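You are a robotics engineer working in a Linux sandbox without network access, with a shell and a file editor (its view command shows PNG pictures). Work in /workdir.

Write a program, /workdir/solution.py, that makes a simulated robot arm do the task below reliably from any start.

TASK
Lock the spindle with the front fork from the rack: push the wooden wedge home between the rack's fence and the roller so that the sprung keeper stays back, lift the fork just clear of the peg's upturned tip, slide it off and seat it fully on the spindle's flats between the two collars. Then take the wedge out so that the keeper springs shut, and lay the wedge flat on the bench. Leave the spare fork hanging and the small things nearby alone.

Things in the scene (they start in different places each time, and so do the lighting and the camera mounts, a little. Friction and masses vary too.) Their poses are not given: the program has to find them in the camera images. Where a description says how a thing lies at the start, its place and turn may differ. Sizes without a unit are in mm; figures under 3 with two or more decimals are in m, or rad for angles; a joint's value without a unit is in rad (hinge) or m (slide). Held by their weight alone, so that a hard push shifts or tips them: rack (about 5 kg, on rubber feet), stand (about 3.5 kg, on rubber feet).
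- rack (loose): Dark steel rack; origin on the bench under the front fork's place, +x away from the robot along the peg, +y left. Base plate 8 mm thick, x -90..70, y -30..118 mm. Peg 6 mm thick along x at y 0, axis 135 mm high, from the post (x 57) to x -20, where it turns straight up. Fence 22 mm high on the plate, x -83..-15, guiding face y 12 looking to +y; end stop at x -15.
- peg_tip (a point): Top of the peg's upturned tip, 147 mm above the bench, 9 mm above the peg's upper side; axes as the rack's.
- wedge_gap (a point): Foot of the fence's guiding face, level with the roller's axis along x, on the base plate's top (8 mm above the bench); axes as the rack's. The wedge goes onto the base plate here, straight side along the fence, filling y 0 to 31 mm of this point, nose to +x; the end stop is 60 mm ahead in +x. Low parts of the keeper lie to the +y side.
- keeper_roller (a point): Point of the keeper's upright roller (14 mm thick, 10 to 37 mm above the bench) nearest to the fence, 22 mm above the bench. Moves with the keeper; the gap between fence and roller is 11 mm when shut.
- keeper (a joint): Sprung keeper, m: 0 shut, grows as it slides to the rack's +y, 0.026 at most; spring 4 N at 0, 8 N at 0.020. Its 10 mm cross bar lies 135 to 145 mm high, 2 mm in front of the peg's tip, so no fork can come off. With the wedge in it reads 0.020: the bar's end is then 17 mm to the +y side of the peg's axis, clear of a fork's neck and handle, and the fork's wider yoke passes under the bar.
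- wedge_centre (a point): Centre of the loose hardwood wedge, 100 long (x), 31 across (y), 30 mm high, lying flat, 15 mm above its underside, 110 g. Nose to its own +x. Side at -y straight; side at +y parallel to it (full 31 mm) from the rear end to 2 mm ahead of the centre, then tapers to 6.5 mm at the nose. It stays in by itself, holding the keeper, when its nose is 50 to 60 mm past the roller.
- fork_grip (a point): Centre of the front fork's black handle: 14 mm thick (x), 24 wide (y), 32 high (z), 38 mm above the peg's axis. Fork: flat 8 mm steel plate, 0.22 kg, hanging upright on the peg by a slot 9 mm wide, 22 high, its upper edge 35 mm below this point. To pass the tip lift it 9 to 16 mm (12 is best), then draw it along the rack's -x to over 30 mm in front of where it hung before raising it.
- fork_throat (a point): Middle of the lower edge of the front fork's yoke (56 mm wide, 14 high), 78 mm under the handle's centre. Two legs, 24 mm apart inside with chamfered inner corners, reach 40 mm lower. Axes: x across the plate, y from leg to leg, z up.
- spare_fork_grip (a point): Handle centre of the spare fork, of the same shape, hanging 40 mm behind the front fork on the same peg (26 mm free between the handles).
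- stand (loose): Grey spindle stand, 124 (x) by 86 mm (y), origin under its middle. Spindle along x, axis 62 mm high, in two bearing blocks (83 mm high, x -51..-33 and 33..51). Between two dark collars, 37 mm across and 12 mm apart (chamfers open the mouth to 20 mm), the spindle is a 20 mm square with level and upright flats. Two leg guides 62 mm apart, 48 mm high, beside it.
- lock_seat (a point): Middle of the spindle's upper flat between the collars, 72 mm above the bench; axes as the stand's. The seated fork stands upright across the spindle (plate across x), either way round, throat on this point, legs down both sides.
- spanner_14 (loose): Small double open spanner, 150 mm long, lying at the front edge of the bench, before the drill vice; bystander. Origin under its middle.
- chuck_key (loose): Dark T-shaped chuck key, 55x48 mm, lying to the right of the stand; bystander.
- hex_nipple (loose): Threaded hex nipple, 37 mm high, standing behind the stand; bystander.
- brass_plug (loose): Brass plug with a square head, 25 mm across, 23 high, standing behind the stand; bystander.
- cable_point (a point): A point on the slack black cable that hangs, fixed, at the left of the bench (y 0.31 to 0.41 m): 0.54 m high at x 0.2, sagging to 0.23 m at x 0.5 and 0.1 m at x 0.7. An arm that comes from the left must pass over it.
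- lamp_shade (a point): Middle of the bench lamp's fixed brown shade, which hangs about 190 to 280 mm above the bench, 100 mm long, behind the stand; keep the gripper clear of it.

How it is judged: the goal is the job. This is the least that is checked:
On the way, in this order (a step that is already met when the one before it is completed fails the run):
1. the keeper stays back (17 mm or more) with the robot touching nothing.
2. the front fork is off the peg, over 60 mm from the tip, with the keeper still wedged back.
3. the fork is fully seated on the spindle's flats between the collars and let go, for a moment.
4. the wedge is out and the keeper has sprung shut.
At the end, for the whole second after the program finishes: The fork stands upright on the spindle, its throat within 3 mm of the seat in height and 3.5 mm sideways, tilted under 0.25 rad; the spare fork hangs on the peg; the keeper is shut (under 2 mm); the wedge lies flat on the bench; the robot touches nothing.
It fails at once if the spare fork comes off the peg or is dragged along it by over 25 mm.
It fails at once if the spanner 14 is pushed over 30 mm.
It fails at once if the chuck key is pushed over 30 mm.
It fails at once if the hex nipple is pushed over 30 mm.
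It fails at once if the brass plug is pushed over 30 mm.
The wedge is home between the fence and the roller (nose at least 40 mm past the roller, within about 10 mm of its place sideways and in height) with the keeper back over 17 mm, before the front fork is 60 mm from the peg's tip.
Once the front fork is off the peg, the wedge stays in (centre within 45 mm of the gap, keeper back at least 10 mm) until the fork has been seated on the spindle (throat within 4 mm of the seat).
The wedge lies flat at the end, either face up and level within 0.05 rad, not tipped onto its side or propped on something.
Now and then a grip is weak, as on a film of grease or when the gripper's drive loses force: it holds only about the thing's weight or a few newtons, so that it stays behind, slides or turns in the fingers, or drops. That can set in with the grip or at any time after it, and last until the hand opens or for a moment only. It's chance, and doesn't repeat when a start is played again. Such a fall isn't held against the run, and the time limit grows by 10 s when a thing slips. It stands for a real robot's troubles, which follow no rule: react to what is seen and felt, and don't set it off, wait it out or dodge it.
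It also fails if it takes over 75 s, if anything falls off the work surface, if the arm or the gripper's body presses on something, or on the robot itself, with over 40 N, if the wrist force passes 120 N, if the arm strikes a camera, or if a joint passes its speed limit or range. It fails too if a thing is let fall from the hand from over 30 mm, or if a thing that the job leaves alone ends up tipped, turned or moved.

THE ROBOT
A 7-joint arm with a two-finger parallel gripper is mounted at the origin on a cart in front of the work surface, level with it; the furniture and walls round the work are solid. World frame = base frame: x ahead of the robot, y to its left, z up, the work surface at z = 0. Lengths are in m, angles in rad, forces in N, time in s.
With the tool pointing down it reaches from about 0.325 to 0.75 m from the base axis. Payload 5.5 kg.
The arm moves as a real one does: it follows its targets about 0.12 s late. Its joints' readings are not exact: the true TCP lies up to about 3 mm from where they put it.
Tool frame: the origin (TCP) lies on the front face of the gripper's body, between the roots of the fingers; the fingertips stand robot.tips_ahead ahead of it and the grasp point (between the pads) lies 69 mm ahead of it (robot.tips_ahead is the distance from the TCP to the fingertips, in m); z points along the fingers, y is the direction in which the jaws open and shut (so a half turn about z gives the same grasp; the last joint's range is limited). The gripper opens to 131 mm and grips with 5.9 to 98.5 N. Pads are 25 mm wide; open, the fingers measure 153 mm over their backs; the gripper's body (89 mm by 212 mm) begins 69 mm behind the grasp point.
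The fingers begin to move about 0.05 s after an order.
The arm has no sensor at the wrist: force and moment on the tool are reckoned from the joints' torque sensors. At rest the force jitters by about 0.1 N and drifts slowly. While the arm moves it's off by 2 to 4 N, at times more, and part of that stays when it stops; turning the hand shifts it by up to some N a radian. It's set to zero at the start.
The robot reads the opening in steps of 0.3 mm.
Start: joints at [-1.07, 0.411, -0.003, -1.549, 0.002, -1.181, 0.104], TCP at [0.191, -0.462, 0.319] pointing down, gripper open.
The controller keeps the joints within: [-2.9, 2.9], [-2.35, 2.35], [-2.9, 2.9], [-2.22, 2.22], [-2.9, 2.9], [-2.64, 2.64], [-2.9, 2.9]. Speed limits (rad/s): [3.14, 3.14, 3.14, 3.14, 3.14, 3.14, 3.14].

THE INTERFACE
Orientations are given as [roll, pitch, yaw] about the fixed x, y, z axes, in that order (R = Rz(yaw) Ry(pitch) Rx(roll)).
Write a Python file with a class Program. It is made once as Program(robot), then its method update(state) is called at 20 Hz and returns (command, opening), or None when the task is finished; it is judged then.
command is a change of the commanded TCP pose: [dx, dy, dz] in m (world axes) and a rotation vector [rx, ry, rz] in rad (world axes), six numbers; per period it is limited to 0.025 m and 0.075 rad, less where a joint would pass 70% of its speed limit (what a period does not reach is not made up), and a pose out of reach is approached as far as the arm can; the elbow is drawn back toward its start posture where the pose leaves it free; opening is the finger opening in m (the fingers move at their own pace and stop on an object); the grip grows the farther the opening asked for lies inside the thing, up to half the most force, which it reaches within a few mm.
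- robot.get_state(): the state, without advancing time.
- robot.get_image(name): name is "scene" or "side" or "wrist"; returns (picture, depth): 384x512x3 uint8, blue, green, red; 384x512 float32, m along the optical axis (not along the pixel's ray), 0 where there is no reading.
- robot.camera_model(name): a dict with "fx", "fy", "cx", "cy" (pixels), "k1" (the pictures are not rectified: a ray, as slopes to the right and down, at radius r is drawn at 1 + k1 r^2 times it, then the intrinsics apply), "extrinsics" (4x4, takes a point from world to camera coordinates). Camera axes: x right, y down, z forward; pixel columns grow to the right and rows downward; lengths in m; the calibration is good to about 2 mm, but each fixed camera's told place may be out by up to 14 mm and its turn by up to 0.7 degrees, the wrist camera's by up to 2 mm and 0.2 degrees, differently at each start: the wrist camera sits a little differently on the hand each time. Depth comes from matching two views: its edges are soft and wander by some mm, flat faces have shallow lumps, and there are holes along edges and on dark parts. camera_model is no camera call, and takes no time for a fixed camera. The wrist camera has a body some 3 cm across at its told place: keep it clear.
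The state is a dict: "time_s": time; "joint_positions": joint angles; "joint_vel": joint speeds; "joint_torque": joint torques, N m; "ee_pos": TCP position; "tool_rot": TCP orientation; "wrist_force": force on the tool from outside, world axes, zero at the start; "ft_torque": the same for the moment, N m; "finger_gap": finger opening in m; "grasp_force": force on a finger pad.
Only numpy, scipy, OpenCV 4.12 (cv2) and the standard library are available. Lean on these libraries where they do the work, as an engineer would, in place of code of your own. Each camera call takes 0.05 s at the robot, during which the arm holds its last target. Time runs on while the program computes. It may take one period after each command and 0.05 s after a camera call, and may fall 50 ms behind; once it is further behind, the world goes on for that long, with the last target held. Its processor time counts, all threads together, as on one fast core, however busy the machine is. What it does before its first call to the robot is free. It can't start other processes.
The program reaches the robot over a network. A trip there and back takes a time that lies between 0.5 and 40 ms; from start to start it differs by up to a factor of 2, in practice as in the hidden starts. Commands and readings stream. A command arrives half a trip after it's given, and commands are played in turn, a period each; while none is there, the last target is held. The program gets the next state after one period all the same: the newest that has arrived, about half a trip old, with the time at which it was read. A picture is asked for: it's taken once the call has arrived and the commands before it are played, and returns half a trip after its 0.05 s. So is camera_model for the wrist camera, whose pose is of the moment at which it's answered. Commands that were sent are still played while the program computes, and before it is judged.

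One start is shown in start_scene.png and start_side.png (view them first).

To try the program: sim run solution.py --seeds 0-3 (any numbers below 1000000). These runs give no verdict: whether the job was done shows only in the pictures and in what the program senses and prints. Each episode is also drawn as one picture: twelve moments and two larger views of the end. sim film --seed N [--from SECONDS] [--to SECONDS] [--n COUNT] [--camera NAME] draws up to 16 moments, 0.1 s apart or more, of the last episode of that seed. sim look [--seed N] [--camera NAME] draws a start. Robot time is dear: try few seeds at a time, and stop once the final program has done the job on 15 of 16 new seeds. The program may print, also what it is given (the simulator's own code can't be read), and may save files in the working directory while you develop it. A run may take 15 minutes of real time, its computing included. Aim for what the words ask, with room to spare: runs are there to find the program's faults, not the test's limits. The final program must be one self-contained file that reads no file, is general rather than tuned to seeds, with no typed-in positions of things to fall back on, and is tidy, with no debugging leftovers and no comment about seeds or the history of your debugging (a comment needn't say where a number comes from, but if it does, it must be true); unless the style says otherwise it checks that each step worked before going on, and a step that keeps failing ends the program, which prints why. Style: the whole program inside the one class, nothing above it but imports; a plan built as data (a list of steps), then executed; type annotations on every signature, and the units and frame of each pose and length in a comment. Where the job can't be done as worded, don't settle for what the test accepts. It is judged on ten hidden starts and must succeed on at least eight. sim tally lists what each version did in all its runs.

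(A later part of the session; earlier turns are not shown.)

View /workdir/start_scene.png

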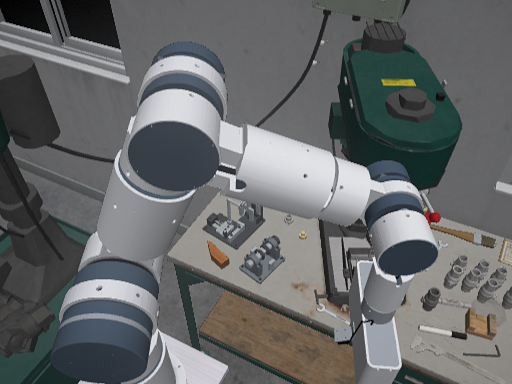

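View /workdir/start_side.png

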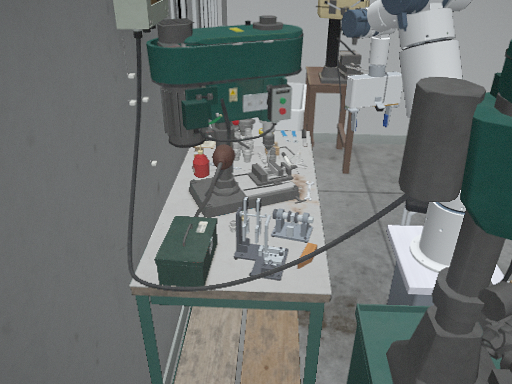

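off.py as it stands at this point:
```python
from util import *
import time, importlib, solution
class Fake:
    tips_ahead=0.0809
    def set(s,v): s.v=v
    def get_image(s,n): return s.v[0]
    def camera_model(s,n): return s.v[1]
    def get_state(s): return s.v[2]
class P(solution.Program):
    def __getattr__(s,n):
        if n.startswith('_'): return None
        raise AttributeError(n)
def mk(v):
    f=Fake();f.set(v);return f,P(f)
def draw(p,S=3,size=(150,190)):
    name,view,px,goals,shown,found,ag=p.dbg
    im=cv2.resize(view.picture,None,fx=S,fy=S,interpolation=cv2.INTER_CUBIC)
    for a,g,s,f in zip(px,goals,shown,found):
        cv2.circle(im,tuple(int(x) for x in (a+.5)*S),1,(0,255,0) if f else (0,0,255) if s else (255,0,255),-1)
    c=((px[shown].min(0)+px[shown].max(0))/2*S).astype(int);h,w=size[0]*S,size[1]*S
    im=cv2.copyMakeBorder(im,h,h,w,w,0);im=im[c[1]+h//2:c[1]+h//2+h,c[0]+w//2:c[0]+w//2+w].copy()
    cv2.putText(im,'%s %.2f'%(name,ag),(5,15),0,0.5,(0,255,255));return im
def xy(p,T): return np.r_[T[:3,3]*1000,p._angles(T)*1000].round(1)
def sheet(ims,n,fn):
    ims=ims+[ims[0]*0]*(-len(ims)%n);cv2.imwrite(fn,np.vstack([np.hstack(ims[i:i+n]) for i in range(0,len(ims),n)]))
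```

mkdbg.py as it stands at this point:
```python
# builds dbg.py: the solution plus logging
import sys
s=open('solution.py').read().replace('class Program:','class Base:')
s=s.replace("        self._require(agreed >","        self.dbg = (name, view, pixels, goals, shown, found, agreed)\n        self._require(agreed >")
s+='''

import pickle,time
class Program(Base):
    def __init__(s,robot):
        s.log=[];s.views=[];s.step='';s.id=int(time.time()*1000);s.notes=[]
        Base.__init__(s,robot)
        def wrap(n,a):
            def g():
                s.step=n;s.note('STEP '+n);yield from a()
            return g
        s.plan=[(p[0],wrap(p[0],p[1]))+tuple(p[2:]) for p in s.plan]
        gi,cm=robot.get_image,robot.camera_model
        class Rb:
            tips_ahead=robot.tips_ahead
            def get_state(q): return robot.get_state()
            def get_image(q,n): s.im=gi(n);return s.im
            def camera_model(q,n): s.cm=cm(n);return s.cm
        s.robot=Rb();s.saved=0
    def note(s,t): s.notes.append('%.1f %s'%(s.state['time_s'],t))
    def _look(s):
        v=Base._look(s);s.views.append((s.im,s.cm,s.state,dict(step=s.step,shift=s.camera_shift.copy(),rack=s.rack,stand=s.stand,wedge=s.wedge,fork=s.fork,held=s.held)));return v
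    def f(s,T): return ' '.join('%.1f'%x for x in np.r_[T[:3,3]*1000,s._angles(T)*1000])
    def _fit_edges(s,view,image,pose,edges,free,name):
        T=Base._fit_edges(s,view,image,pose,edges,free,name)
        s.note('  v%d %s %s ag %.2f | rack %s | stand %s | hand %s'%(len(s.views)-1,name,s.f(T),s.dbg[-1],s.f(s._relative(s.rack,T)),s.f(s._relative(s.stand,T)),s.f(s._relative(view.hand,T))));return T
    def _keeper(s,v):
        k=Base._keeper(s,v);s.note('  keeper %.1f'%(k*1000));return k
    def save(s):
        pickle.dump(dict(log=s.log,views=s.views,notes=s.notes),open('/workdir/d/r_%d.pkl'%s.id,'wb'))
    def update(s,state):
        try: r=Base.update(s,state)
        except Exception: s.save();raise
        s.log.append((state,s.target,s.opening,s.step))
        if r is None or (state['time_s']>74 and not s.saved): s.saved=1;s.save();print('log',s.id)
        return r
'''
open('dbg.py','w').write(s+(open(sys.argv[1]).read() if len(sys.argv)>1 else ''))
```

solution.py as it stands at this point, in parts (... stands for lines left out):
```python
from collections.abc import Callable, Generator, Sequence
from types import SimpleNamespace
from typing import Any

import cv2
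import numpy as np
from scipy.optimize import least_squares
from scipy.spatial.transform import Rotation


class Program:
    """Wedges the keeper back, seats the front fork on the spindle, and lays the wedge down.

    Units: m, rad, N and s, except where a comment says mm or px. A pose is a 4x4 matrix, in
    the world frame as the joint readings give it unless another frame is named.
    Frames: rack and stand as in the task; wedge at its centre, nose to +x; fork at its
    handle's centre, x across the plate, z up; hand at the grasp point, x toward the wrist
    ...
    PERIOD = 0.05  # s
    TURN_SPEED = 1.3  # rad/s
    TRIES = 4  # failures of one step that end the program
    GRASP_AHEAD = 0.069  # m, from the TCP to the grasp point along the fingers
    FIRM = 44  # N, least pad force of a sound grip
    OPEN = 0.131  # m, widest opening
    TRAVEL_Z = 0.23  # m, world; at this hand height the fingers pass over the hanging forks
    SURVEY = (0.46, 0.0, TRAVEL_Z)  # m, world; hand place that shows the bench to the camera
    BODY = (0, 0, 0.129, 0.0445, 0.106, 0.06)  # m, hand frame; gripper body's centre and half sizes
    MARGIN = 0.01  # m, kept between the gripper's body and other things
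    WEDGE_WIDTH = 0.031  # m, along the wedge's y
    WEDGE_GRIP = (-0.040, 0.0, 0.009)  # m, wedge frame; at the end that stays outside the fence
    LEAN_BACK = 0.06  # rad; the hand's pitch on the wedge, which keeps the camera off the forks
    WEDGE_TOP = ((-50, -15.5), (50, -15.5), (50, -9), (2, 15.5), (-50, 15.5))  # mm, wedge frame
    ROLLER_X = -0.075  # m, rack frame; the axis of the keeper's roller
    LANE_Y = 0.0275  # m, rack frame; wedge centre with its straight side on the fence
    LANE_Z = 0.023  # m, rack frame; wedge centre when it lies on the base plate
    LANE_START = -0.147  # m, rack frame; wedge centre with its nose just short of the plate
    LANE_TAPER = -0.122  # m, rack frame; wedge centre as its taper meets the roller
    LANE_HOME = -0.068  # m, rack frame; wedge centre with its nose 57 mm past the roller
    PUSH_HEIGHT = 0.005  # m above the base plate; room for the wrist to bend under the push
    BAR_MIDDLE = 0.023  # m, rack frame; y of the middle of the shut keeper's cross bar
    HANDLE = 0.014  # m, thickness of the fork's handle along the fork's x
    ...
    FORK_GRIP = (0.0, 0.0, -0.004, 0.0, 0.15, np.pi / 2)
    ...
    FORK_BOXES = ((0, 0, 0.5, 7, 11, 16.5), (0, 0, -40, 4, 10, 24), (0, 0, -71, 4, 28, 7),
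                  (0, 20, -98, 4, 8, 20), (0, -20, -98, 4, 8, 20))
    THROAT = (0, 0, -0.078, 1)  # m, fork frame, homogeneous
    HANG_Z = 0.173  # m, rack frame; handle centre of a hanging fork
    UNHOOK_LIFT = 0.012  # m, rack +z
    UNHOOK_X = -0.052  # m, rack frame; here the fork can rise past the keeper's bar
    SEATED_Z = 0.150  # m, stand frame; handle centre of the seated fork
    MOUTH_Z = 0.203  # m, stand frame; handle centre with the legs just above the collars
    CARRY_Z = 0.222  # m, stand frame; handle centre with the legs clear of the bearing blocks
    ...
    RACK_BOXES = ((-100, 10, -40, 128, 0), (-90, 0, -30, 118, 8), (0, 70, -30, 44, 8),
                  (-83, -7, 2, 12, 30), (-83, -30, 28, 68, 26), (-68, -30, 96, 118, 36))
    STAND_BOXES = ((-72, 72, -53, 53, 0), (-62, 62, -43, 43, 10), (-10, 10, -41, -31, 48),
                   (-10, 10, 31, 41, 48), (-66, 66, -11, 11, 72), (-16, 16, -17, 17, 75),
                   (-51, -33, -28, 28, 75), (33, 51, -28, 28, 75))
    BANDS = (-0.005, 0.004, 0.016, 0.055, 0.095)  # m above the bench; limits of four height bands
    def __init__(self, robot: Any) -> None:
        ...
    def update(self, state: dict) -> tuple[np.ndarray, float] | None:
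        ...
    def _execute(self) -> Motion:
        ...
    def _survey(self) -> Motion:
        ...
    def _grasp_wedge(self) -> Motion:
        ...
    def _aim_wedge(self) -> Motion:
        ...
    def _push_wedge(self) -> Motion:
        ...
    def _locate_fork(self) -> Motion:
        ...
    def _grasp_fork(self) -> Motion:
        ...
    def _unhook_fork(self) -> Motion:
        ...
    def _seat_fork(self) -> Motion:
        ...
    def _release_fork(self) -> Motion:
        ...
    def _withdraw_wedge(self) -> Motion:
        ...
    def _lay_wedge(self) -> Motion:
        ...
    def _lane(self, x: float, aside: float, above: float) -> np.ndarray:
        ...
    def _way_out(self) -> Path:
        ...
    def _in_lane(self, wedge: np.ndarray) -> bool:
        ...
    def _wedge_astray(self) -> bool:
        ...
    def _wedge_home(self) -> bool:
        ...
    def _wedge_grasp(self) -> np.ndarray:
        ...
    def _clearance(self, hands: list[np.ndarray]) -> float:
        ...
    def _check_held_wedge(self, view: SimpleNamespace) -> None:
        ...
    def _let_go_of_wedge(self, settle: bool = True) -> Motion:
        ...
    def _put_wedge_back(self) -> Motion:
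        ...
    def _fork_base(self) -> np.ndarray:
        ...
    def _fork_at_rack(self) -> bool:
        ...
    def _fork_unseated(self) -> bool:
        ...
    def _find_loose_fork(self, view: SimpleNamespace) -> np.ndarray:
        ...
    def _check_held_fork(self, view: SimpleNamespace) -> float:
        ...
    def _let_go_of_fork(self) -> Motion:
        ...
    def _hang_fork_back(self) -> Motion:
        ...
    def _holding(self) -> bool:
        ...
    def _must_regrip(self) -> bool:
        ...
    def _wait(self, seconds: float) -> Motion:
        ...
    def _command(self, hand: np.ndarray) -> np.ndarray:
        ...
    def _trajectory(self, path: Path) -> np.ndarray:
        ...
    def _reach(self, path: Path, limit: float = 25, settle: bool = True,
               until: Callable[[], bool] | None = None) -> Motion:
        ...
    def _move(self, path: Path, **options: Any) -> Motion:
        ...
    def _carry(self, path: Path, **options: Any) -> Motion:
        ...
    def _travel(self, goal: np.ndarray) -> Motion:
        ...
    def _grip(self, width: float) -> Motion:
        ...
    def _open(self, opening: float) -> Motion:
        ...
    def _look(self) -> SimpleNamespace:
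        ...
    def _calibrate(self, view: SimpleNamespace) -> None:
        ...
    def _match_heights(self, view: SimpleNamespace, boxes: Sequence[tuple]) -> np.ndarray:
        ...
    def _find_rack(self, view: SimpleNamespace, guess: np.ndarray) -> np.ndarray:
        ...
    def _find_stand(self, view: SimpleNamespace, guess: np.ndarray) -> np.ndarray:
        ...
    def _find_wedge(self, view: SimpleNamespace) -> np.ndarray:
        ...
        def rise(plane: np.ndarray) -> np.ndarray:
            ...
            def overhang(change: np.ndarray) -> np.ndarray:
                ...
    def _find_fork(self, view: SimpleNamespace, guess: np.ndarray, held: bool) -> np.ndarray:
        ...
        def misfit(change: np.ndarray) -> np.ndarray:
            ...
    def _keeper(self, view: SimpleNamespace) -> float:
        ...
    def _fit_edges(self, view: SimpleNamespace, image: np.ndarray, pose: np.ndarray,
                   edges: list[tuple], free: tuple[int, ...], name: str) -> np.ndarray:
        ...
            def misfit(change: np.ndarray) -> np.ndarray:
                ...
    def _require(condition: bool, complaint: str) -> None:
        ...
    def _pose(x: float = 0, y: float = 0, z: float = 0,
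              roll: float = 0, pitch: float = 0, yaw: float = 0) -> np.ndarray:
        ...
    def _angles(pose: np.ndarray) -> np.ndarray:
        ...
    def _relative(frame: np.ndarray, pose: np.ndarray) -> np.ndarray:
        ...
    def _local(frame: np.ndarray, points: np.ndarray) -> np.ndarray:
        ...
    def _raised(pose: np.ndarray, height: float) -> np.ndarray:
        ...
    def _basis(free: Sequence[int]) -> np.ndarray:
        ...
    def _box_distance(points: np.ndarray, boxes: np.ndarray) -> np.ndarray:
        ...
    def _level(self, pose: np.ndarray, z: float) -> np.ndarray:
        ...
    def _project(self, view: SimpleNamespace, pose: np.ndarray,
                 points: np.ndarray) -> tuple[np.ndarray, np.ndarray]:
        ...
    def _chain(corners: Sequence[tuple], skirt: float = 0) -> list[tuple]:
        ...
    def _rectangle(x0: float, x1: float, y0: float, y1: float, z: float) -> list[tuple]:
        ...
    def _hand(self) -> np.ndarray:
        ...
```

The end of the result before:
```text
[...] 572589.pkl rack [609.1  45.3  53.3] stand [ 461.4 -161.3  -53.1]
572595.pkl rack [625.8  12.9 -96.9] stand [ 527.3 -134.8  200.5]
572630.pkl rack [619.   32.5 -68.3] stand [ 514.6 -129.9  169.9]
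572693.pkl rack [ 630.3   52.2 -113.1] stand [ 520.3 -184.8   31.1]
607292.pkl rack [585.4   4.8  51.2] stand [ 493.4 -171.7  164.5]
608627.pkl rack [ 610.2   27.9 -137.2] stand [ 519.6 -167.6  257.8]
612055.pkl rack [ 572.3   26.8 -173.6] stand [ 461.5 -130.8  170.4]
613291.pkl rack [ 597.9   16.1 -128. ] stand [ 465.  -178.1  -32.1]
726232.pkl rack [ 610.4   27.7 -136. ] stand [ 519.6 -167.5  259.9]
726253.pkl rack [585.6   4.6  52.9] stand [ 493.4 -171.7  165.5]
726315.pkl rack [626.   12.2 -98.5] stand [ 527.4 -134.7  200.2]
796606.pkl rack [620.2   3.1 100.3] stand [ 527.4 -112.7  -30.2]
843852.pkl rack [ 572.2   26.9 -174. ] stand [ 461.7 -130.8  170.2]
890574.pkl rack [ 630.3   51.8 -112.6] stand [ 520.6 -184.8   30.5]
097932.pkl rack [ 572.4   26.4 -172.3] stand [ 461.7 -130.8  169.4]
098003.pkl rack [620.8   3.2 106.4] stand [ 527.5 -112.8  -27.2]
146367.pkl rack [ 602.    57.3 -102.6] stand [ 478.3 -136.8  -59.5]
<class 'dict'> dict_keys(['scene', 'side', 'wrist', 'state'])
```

```bash
cd /workdir && cat > lamp.py <<'EOF'
from off import *
S=1500
def canvas(): return np.zeros((int(.55*S),int(.7*S),3),np.uint8)
def put(c,P,col):
    r=((0.9-P[:,0])*S).astype(int);q=((0.2-P[:,1])*S).astype(int);ok=(r>=0)&(r<c.shape[0])&(q>=0)&(q<c.shape[1])
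    o=np.argsort(P[ok,2]);c[r[ok][o],q[ok][o]]=col[ok][o]
A=canvas();B=canvas();allp=[];ims=[]
for fn in sorted(glob.glob('d/r_*'))[2:]:
    d=pickle.load(open(fn,'rb'));V=d['views'];f,p=mk(V[0]);L=[]
    for i,X in enumerate(V):
        f.set(X);p.camera_shift=V[2][3]['shift'];v=p._look();P=v.points.reshape(-1,3);C=v.picture.reshape(-1,3)
        h=p._local(v.hand,P);ok=(P[:,2]>0.195)&~((np.abs(h[:,0])<0.07)&(np.abs(h[:,1])<0.13)&(h[:,2]>-0.03))
        hsv=cv2.cvtColor(v.picture,cv2.COLOR_BGR2HSV).reshape(-1,3)
        br=ok&((hsv[:,0]<15)|(hsv[:,0]>170))&(hsv[:,1]>70)&(P[:,0]>.55)
        if br.sum()>50: L.append((i,X[3]['step'],int(br.sum()),np.percentile(P[br],[1,99],axis=0).round(3).T.tolist()))
        allp.append(np.c_[P[ok],C[ok]][::3])
    print(fn[-10:]);[print('   ',l) for l in L]
P=np.vstack(allp);np.save('tall.npy',P)
put(A,P[:,:3],P[:,3:].astype(np.uint8));put(B,P[:,:3],cv2.applyColorMap(np.clip((P[:,2]-.19)/.2*255,0,255).astype(np.uint8),cv2.COLORMAP_JET)[:,0])
for c in(A,B):
    for x in np.arange(.4,.9,.05): cv2.line(c,(0,int((.9-x)*S)),(2000,int((.9-x)*S)),(70,70,70));cv2.putText(c,'%.2f'%x,(0,int((.9-x)*S)),0,.4,(255,255,255))
    for y in np.arange(-.45,.2,.05): cv2.line(c,(int((.2-y)*S),0),(int((.2-y)*S),2000),(70,70,70));cv2.putText(c,'%.2f'%y,(int((.2-y)*S),12),0,.4,(255,255,255))
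cv2.imwrite('a.png',np.vstack([A,B]))
EOF
python3 lamp.py | head -80
```

View /workdir/a.png

```text
395529.pkl
    (7, 'seat fork', 602, [[0.675, 0.688], [-0.168, -0.135], [0.214, 0.24]])
395570.pkl
395575.pkl
    (9, 'seat fork', 74, [[0.646, 0.72], [-0.134, -0.112], [0.203, 0.254]])
395625.pkl
572589.pkl
572595.pkl
    (9, 'seat fork', 64, [[0.689, 0.729], [-0.136, -0.121], [0.199, 0.228]])
572630.pkl
572693.pkl
    (7, 'seat fork', 1173, [[0.673, 0.685], [-0.202, -0.152], [0.212, 0.243]])
    (9, 'release fork', 340, [[0.674, 0.69], [-0.199, -0.169], [0.206, 0.231]])
607292.pkl
    (13, 'seat fork', 59, [[0.675, 0.685], [-0.176, -0.164], [0.212, 0.224]])
608627.pkl
    (7, 'seat fork', 463, [[0.661, 0.7], [-0.153, -0.128], [0.21, 0.249]])
    (9, 'release fork', 73, [[0.648, 0.702], [-0.143, -0.126], [0.207, 0.247]])
612055.pkl
613291.pkl
726232.pkl
    (8, 'seat fork', 546, [[0.656, 0.696], [-0.157, -0.126], [0.211, 0.255]])
    (10, 'release fork', 342, [[0.656, 0.701], [-0.153, -0.127], [0.207, 0.253]])
726253.pkl
    (7, 'seat fork', 115, [[0.674, 0.69], [-0.177, -0.163], [0.207, 0.226]])
726315.pkl
    (8, 'seat fork', 121, [[0.683, 0.735], [-0.137, -0.116], [0.198, 0.235]])
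796606.pkl
    (11, 'find fork', 259, [[0.671, 0.693], [-0.146, -0.114], [0.226, 0.264]])
    (12, 'release fork', 274, [[0.677, 0.694], [-0.139, -0.121], [0.236, 0.256]])
843852.pkl
890574.pkl
    (11, 'seat fork', 1557, [[0.674, 0.684], [-0.2, -0.149], [0.214, 0.245]])
    (13, 'release fork', 1123, [[0.674, 0.684], [-0.199, -0.155], [0.213, 0.24]])
097932.pkl
098003.pkl
146367.pkl
```

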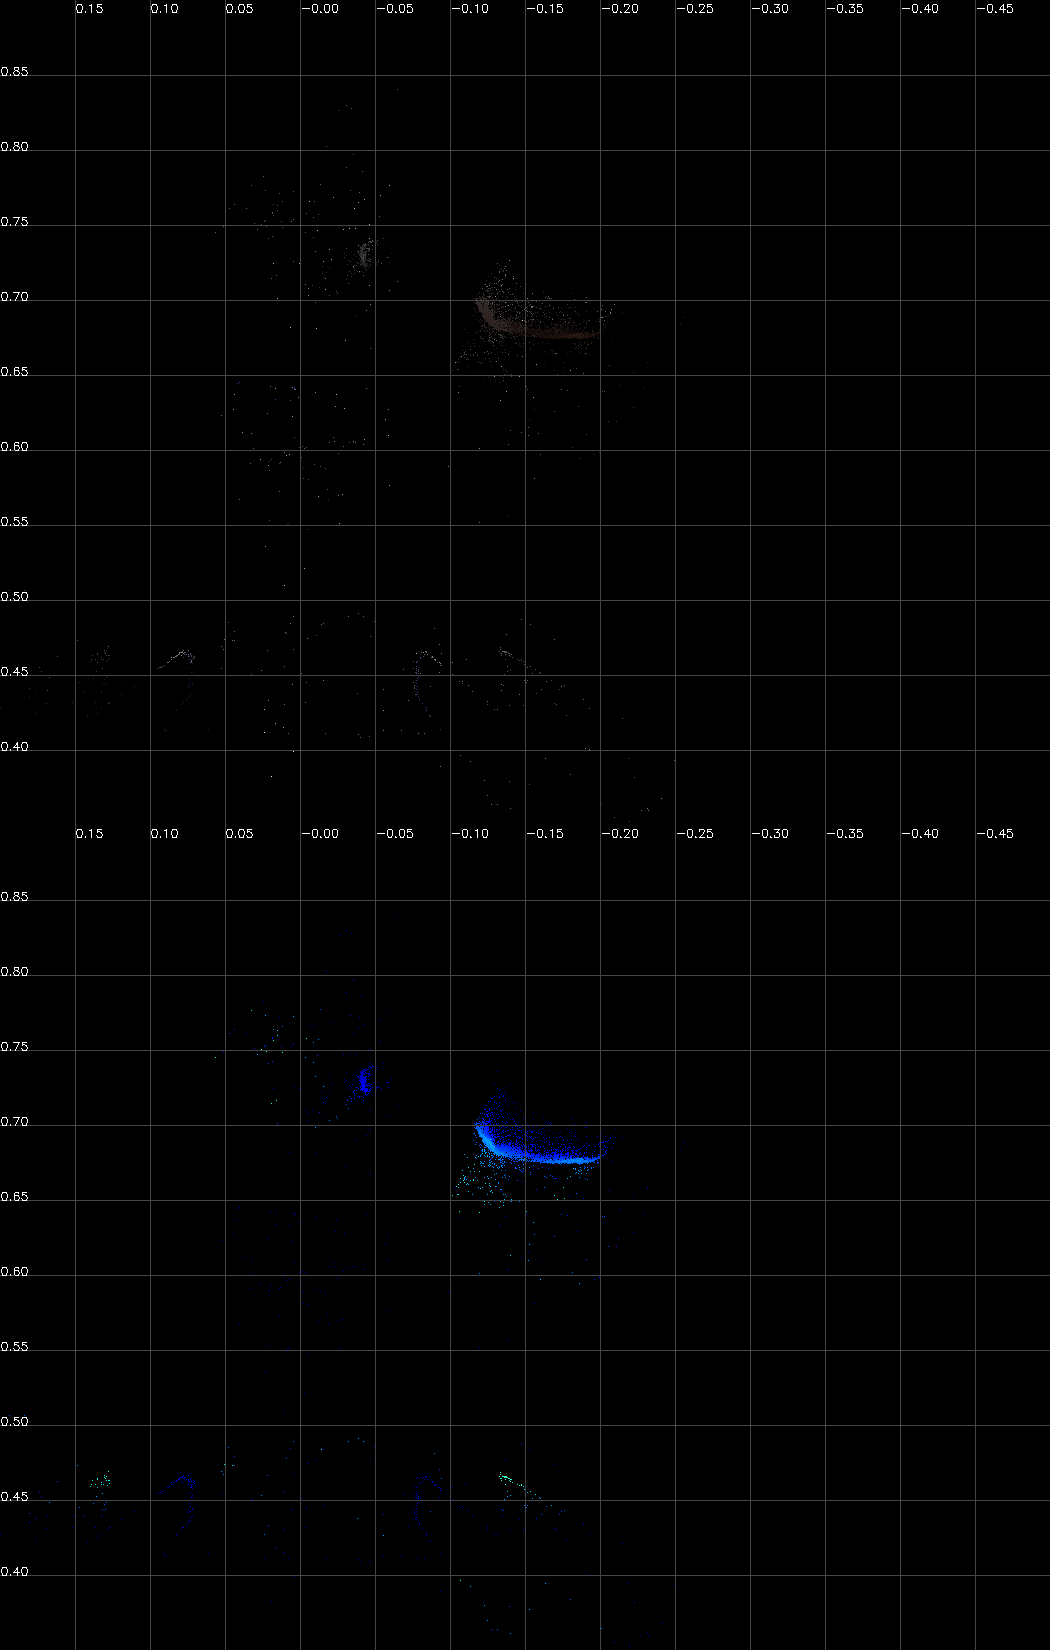

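```bash
cd /workdir && time sim look --seed 106 --camera scene; sim look --help; ls -t pics | head -3; python3 -c "
import cv2,glob,os
f=max(glob.glob('pics/*'),key=os.path.getmtime);print(f,cv2.imread(f).shape)"
```

```text
picture: /workdir/pics/look_15.png
usage: sim look [-h] [--seed SEED] [--camera CAMERA]

options:
  -h, --help       show this help message and exit
  --seed SEED
  --camera CAMERA
look_15.png
part_1_106.png
film_44_107.png
pics/look_15.png (384, 512, 3)

real	0m0.886s
user	0m0.025s
sys	0m0.004s
```

```bash
cd /workdir && mkdir -p looks && for s in 106 $(seq 200 259); do f=$(sim look --seed $s --camera scene | awk '{print $2}'); cp $f looks/$s.png; done; python3 - <<'EOF'
from off import *
fs=sorted(glob.glob('looks/*.png'));ims=[]
for f in fs:
    im=cv2.imread(f)[170:310,200:360];im=cv2.resize(im,None,fx=1.25,fy=1.25,interpolation=cv2.INTER_CUBIC);cv2.putText(im,f[6:9],(2,170),0,.5,(0,255,255),1);ims.append(im)
sheet(ims,8,'a.png')
EOF
```

View /workdir/a.png

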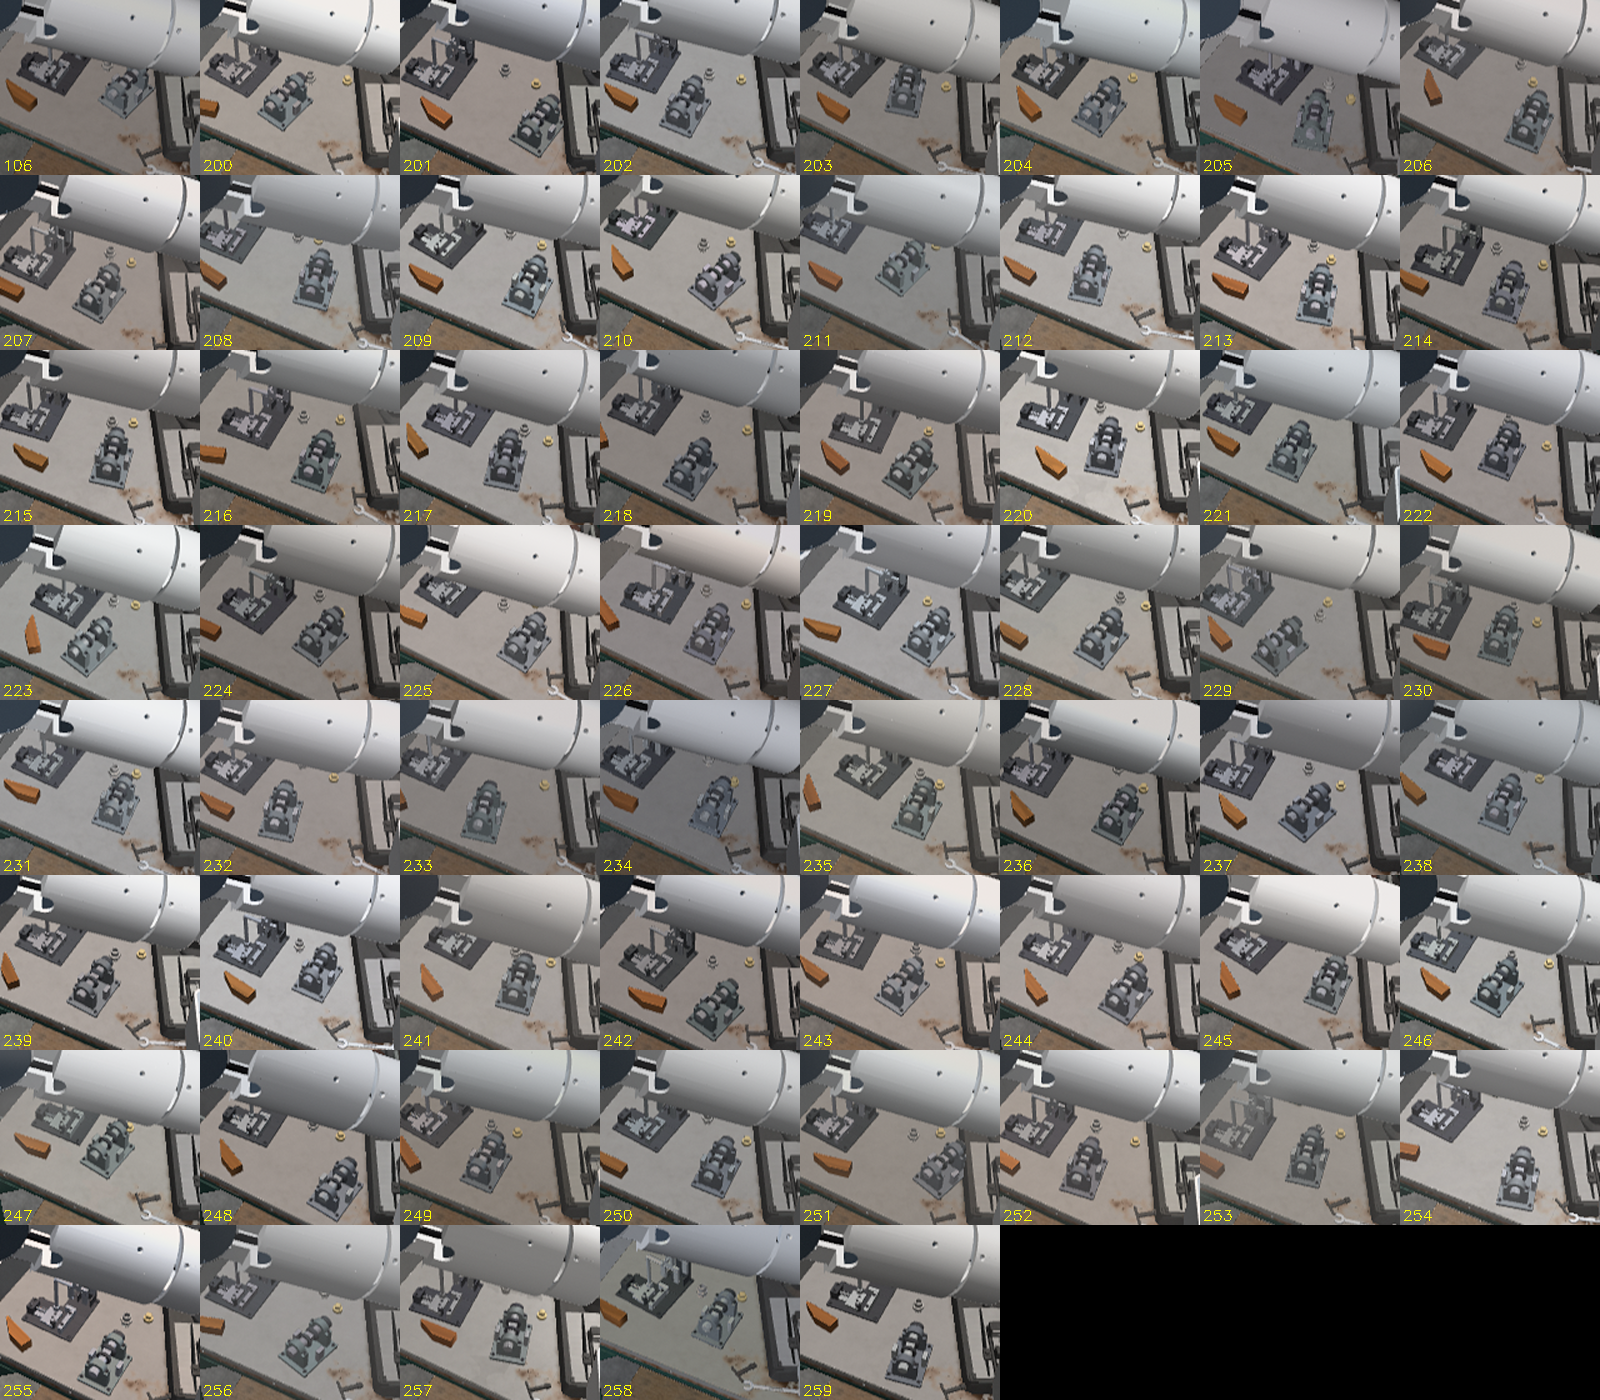

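```bash
cd /workdir && python3 - <<'EOF'
s=open('solution.py').read().replace('class Program:','class Base:')
s+='''
import pickle,time
class Program(Base):
    def _execute(s):
        yield from s._survey()
        d={}
        def shot(n,k): d[k]=(s.robot.get_image(n),s.robot.camera_model(n),s.robot.get_state())
        shot('wrist','w0');shot('scene','scene');shot('side','side')
        print('stand',s.stand[:2,3].round(4),s._angles(s.stand)[2].round(3),'rack',s.rack[:2,3].round(4),s._angles(s.rack)[2].round(3))
        yield from s._move([(s._pose(0.44,-0.06,0.27,0,-0.35,-0.4),0.3)])
        shot('wrist','w1');shot('scene','scene1')
        d['stand']=s.stand;d['rack']=s.rack
        pickle.dump(d,open('/workdir/d/p3_%d.pkl'%int(time.time()*1000),'wb'))
'''
open('probe3.py','w').write(s)
EOF
sim run probe3.py --seeds 106,211,245; python3 - <<'EOF'
from off import *
ims=[]
for fn in sorted(glob.glob('d/p3_*')):
    d=pickle.load(open(fn,'rb'))
    ims+=[d[k][0][0] for k in('w0','w1','scene','side')]
sheet(ims,4,'a.png')
EOF
```

View /workdir/a.png

```text
seed 106: ran (6.94 s, 0.45 s of it while the program computed)
  peaks (forces smoothed over 0.04 s; joint_speed as a share of its limit): {'wrist_N': 1.99, 'joint_speed': 0.27}
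  printed:
    stand [ 0.5765 -0.1733] -0.276 rack [ 0.5941 -0.0079] -0.047
seed 211: ran (6.92 s, 0.45 s of it while the program computed)
  peaks (forces smoothed over 0.04 s; joint_speed as a share of its limit): {'wrist_N': 1.99, 'joint_speed': 0.27}
  printed:
    stand [ 0.5438 -0.1227] -0.229 rack [0.6159 0.0672] 0.007
seed 245: ran (6.51 s, 0.47 s of it while the program computed)
  peaks (forces smoothed over 0.04 s; joint_speed as a share of its limit): {'wrist_N': 1.99, 'joint_speed': 0.27}
  printed:
    stand [ 0.5456 -0.1874] 0.031 rack [0.5953 0.0101] -0.152
seed 106 drawn, picture: /workdir/pics/film_47_106.png
seed 211 drawn, picture: /workdir/pics/film_47_211.png
seed 245 drawn, picture: /workdir/pics/film_47_245.png
3 run
```

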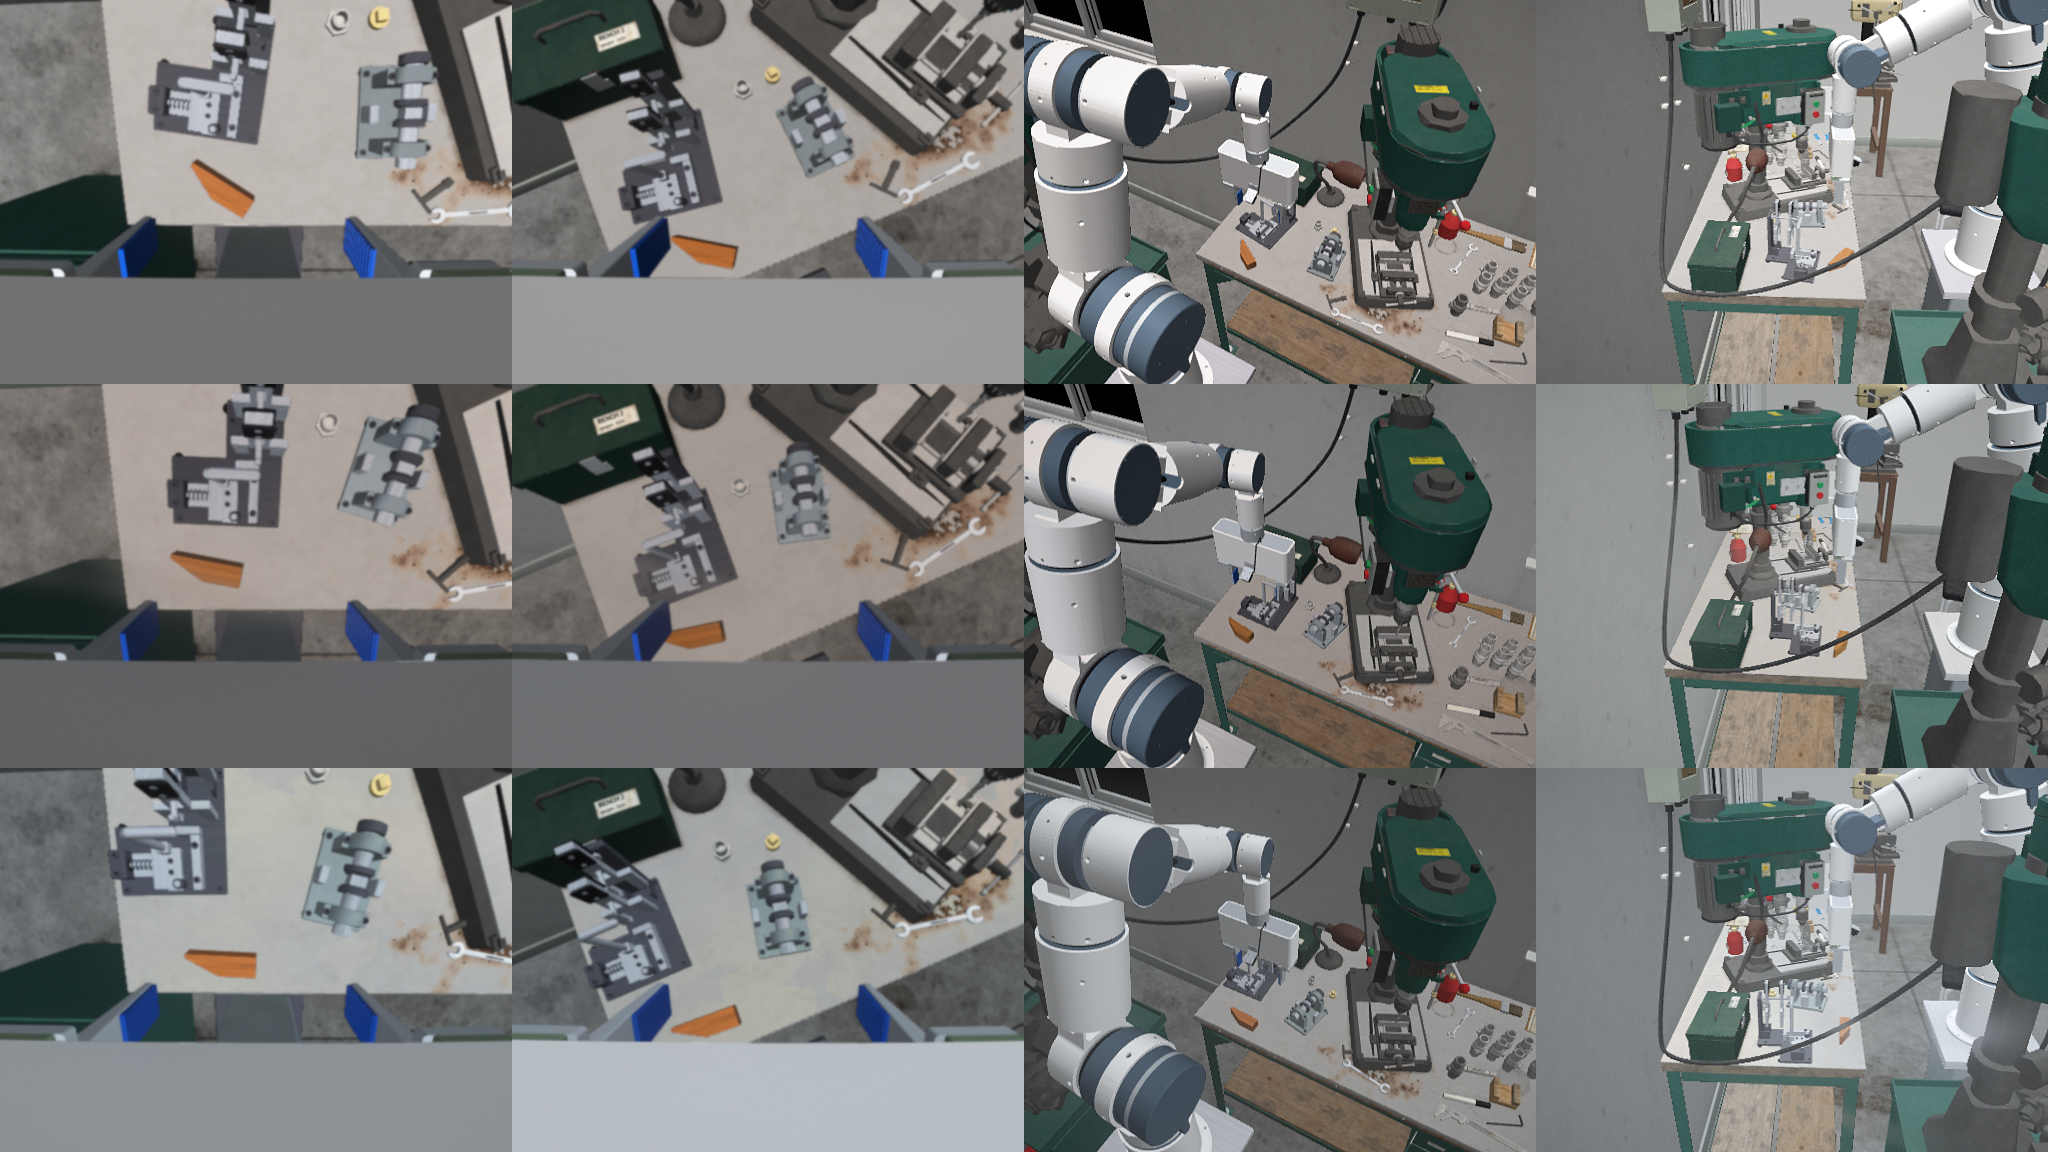

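```bash
cd /workdir && cat > obs.py <<'EOF'
from off import *
from scipy.spatial import cKDTree
pts=[];col=[]
for fn in sorted(glob.glob('d/p3_*')):
    d=pickle.load(open(fn,'rb'))
    for k in('scene','side'):
        (im,dep),m,_=d[k];P=cloud(im,dep,m)
        g=cv2.dilate(dep,np.ones((3,3)))-cv2.erode(dep,np.ones((3,3)))
        ok=(dep>0)&(g<0.05);P=P[ok];C=im[ok]
        b=(P[:,0]>.45)&(P[:,0]<.55)&(P[:,1]<.1)&(P[:,1]>-.1)&(abs(P[:,2])<.02);dz=np.median(P[b,2])
        ok=(P[:,0]>.3)&(P[:,0]<.9)&(P[:,1]<-.08)&(P[:,1]>-.6)&(P[:,2]>.1)&(P[:,2]<.8)&~((P[:,1]>-.125)&(P[:,0]<.6))
        pts.append(P[ok]);col.append(C[ok])
        s=ok&(P[:,0]>.6)&(P[:,0]<.8)&(P[:,2]>.18)&(P[:,2]<.3)&(P[:,1]>-.25)&(C[:,2]>1.3*C[:,1])
        print(k,'dz %.3f'%dz,s.sum(),np.percentile(P[s],[2,50,98],axis=0).T.round(3).tolist())
P=np.vstack(pts);C=np.vstack(col);np.save('obs.npy',P)
S=1100;ims=[]
for z0,z1 in((.1,.19),(.19,.28),(.28,.35),(.35,.42),(.42,.55),(.55,.8)):
    c=np.full((int(.6*S),int(.55*S),3),255,np.uint8)
    for x in np.arange(.35,.9,.05): cv2.line(c,(0,int((.9-x)*S)),(2000,int((.9-x)*S)),(210,210,210));cv2.putText(c,'%.2f'%x,(0,int((.9-x)*S)),0,.4,(0,0,0))
    for y in np.arange(-.55,-.05,.05): cv2.line(c,(int((-.05-y)*S),0),(int((-.05-y)*S),2000),(210,210,210));cv2.putText(c,'%.2f'%y,(int((-.05-y)*S),12),0,.4,(0,0,0))
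    ok=(P[:,2]>z0)&(P[:,2]<z1)
    for p,q in zip(P[ok],C[ok]): cv2.circle(c,(int((-.05-p[1])*S),int((.9-p[0])*S)),1,tuple(int(x*.8) for x in q),-1)
    cv2.putText(c,'z %.2f-%.2f'%(z0,z1),(200,650),0,.7,(0,0,255),2);ims.append(c)
sheet(ims,3,'a.png')
EOF
python3 obs.py
```

View /workdir/a.png

```text
scene dz 0.000 488 [[0.688, 0.705, 0.735], [-0.221, -0.185, -0.125], [0.236, 0.262, 0.275]]
side dz 0.010 278 [[0.67, 0.694, 0.724], [-0.174, -0.134, -0.098], [0.238, 0.266, 0.279]]
scene dz 0.007 440 [[0.674, 0.69, 0.714], [-0.206, -0.172, -0.117], [0.238, 0.262, 0.278]]
side dz 0.008 175 [[0.683, 0.699, 0.726], [-0.169, -0.129, -0.093], [0.24, 0.265, 0.278]]
scene dz -0.006 184 [[0.67, 0.68, 0.713], [-0.212, -0.176, -0.127], [0.229, 0.248, 0.265]]
side dz 0.008 12 [[0.674, 0.689, 0.713], [-0.126, -0.115, -0.093], [0.242, 0.252, 0.258]]
```

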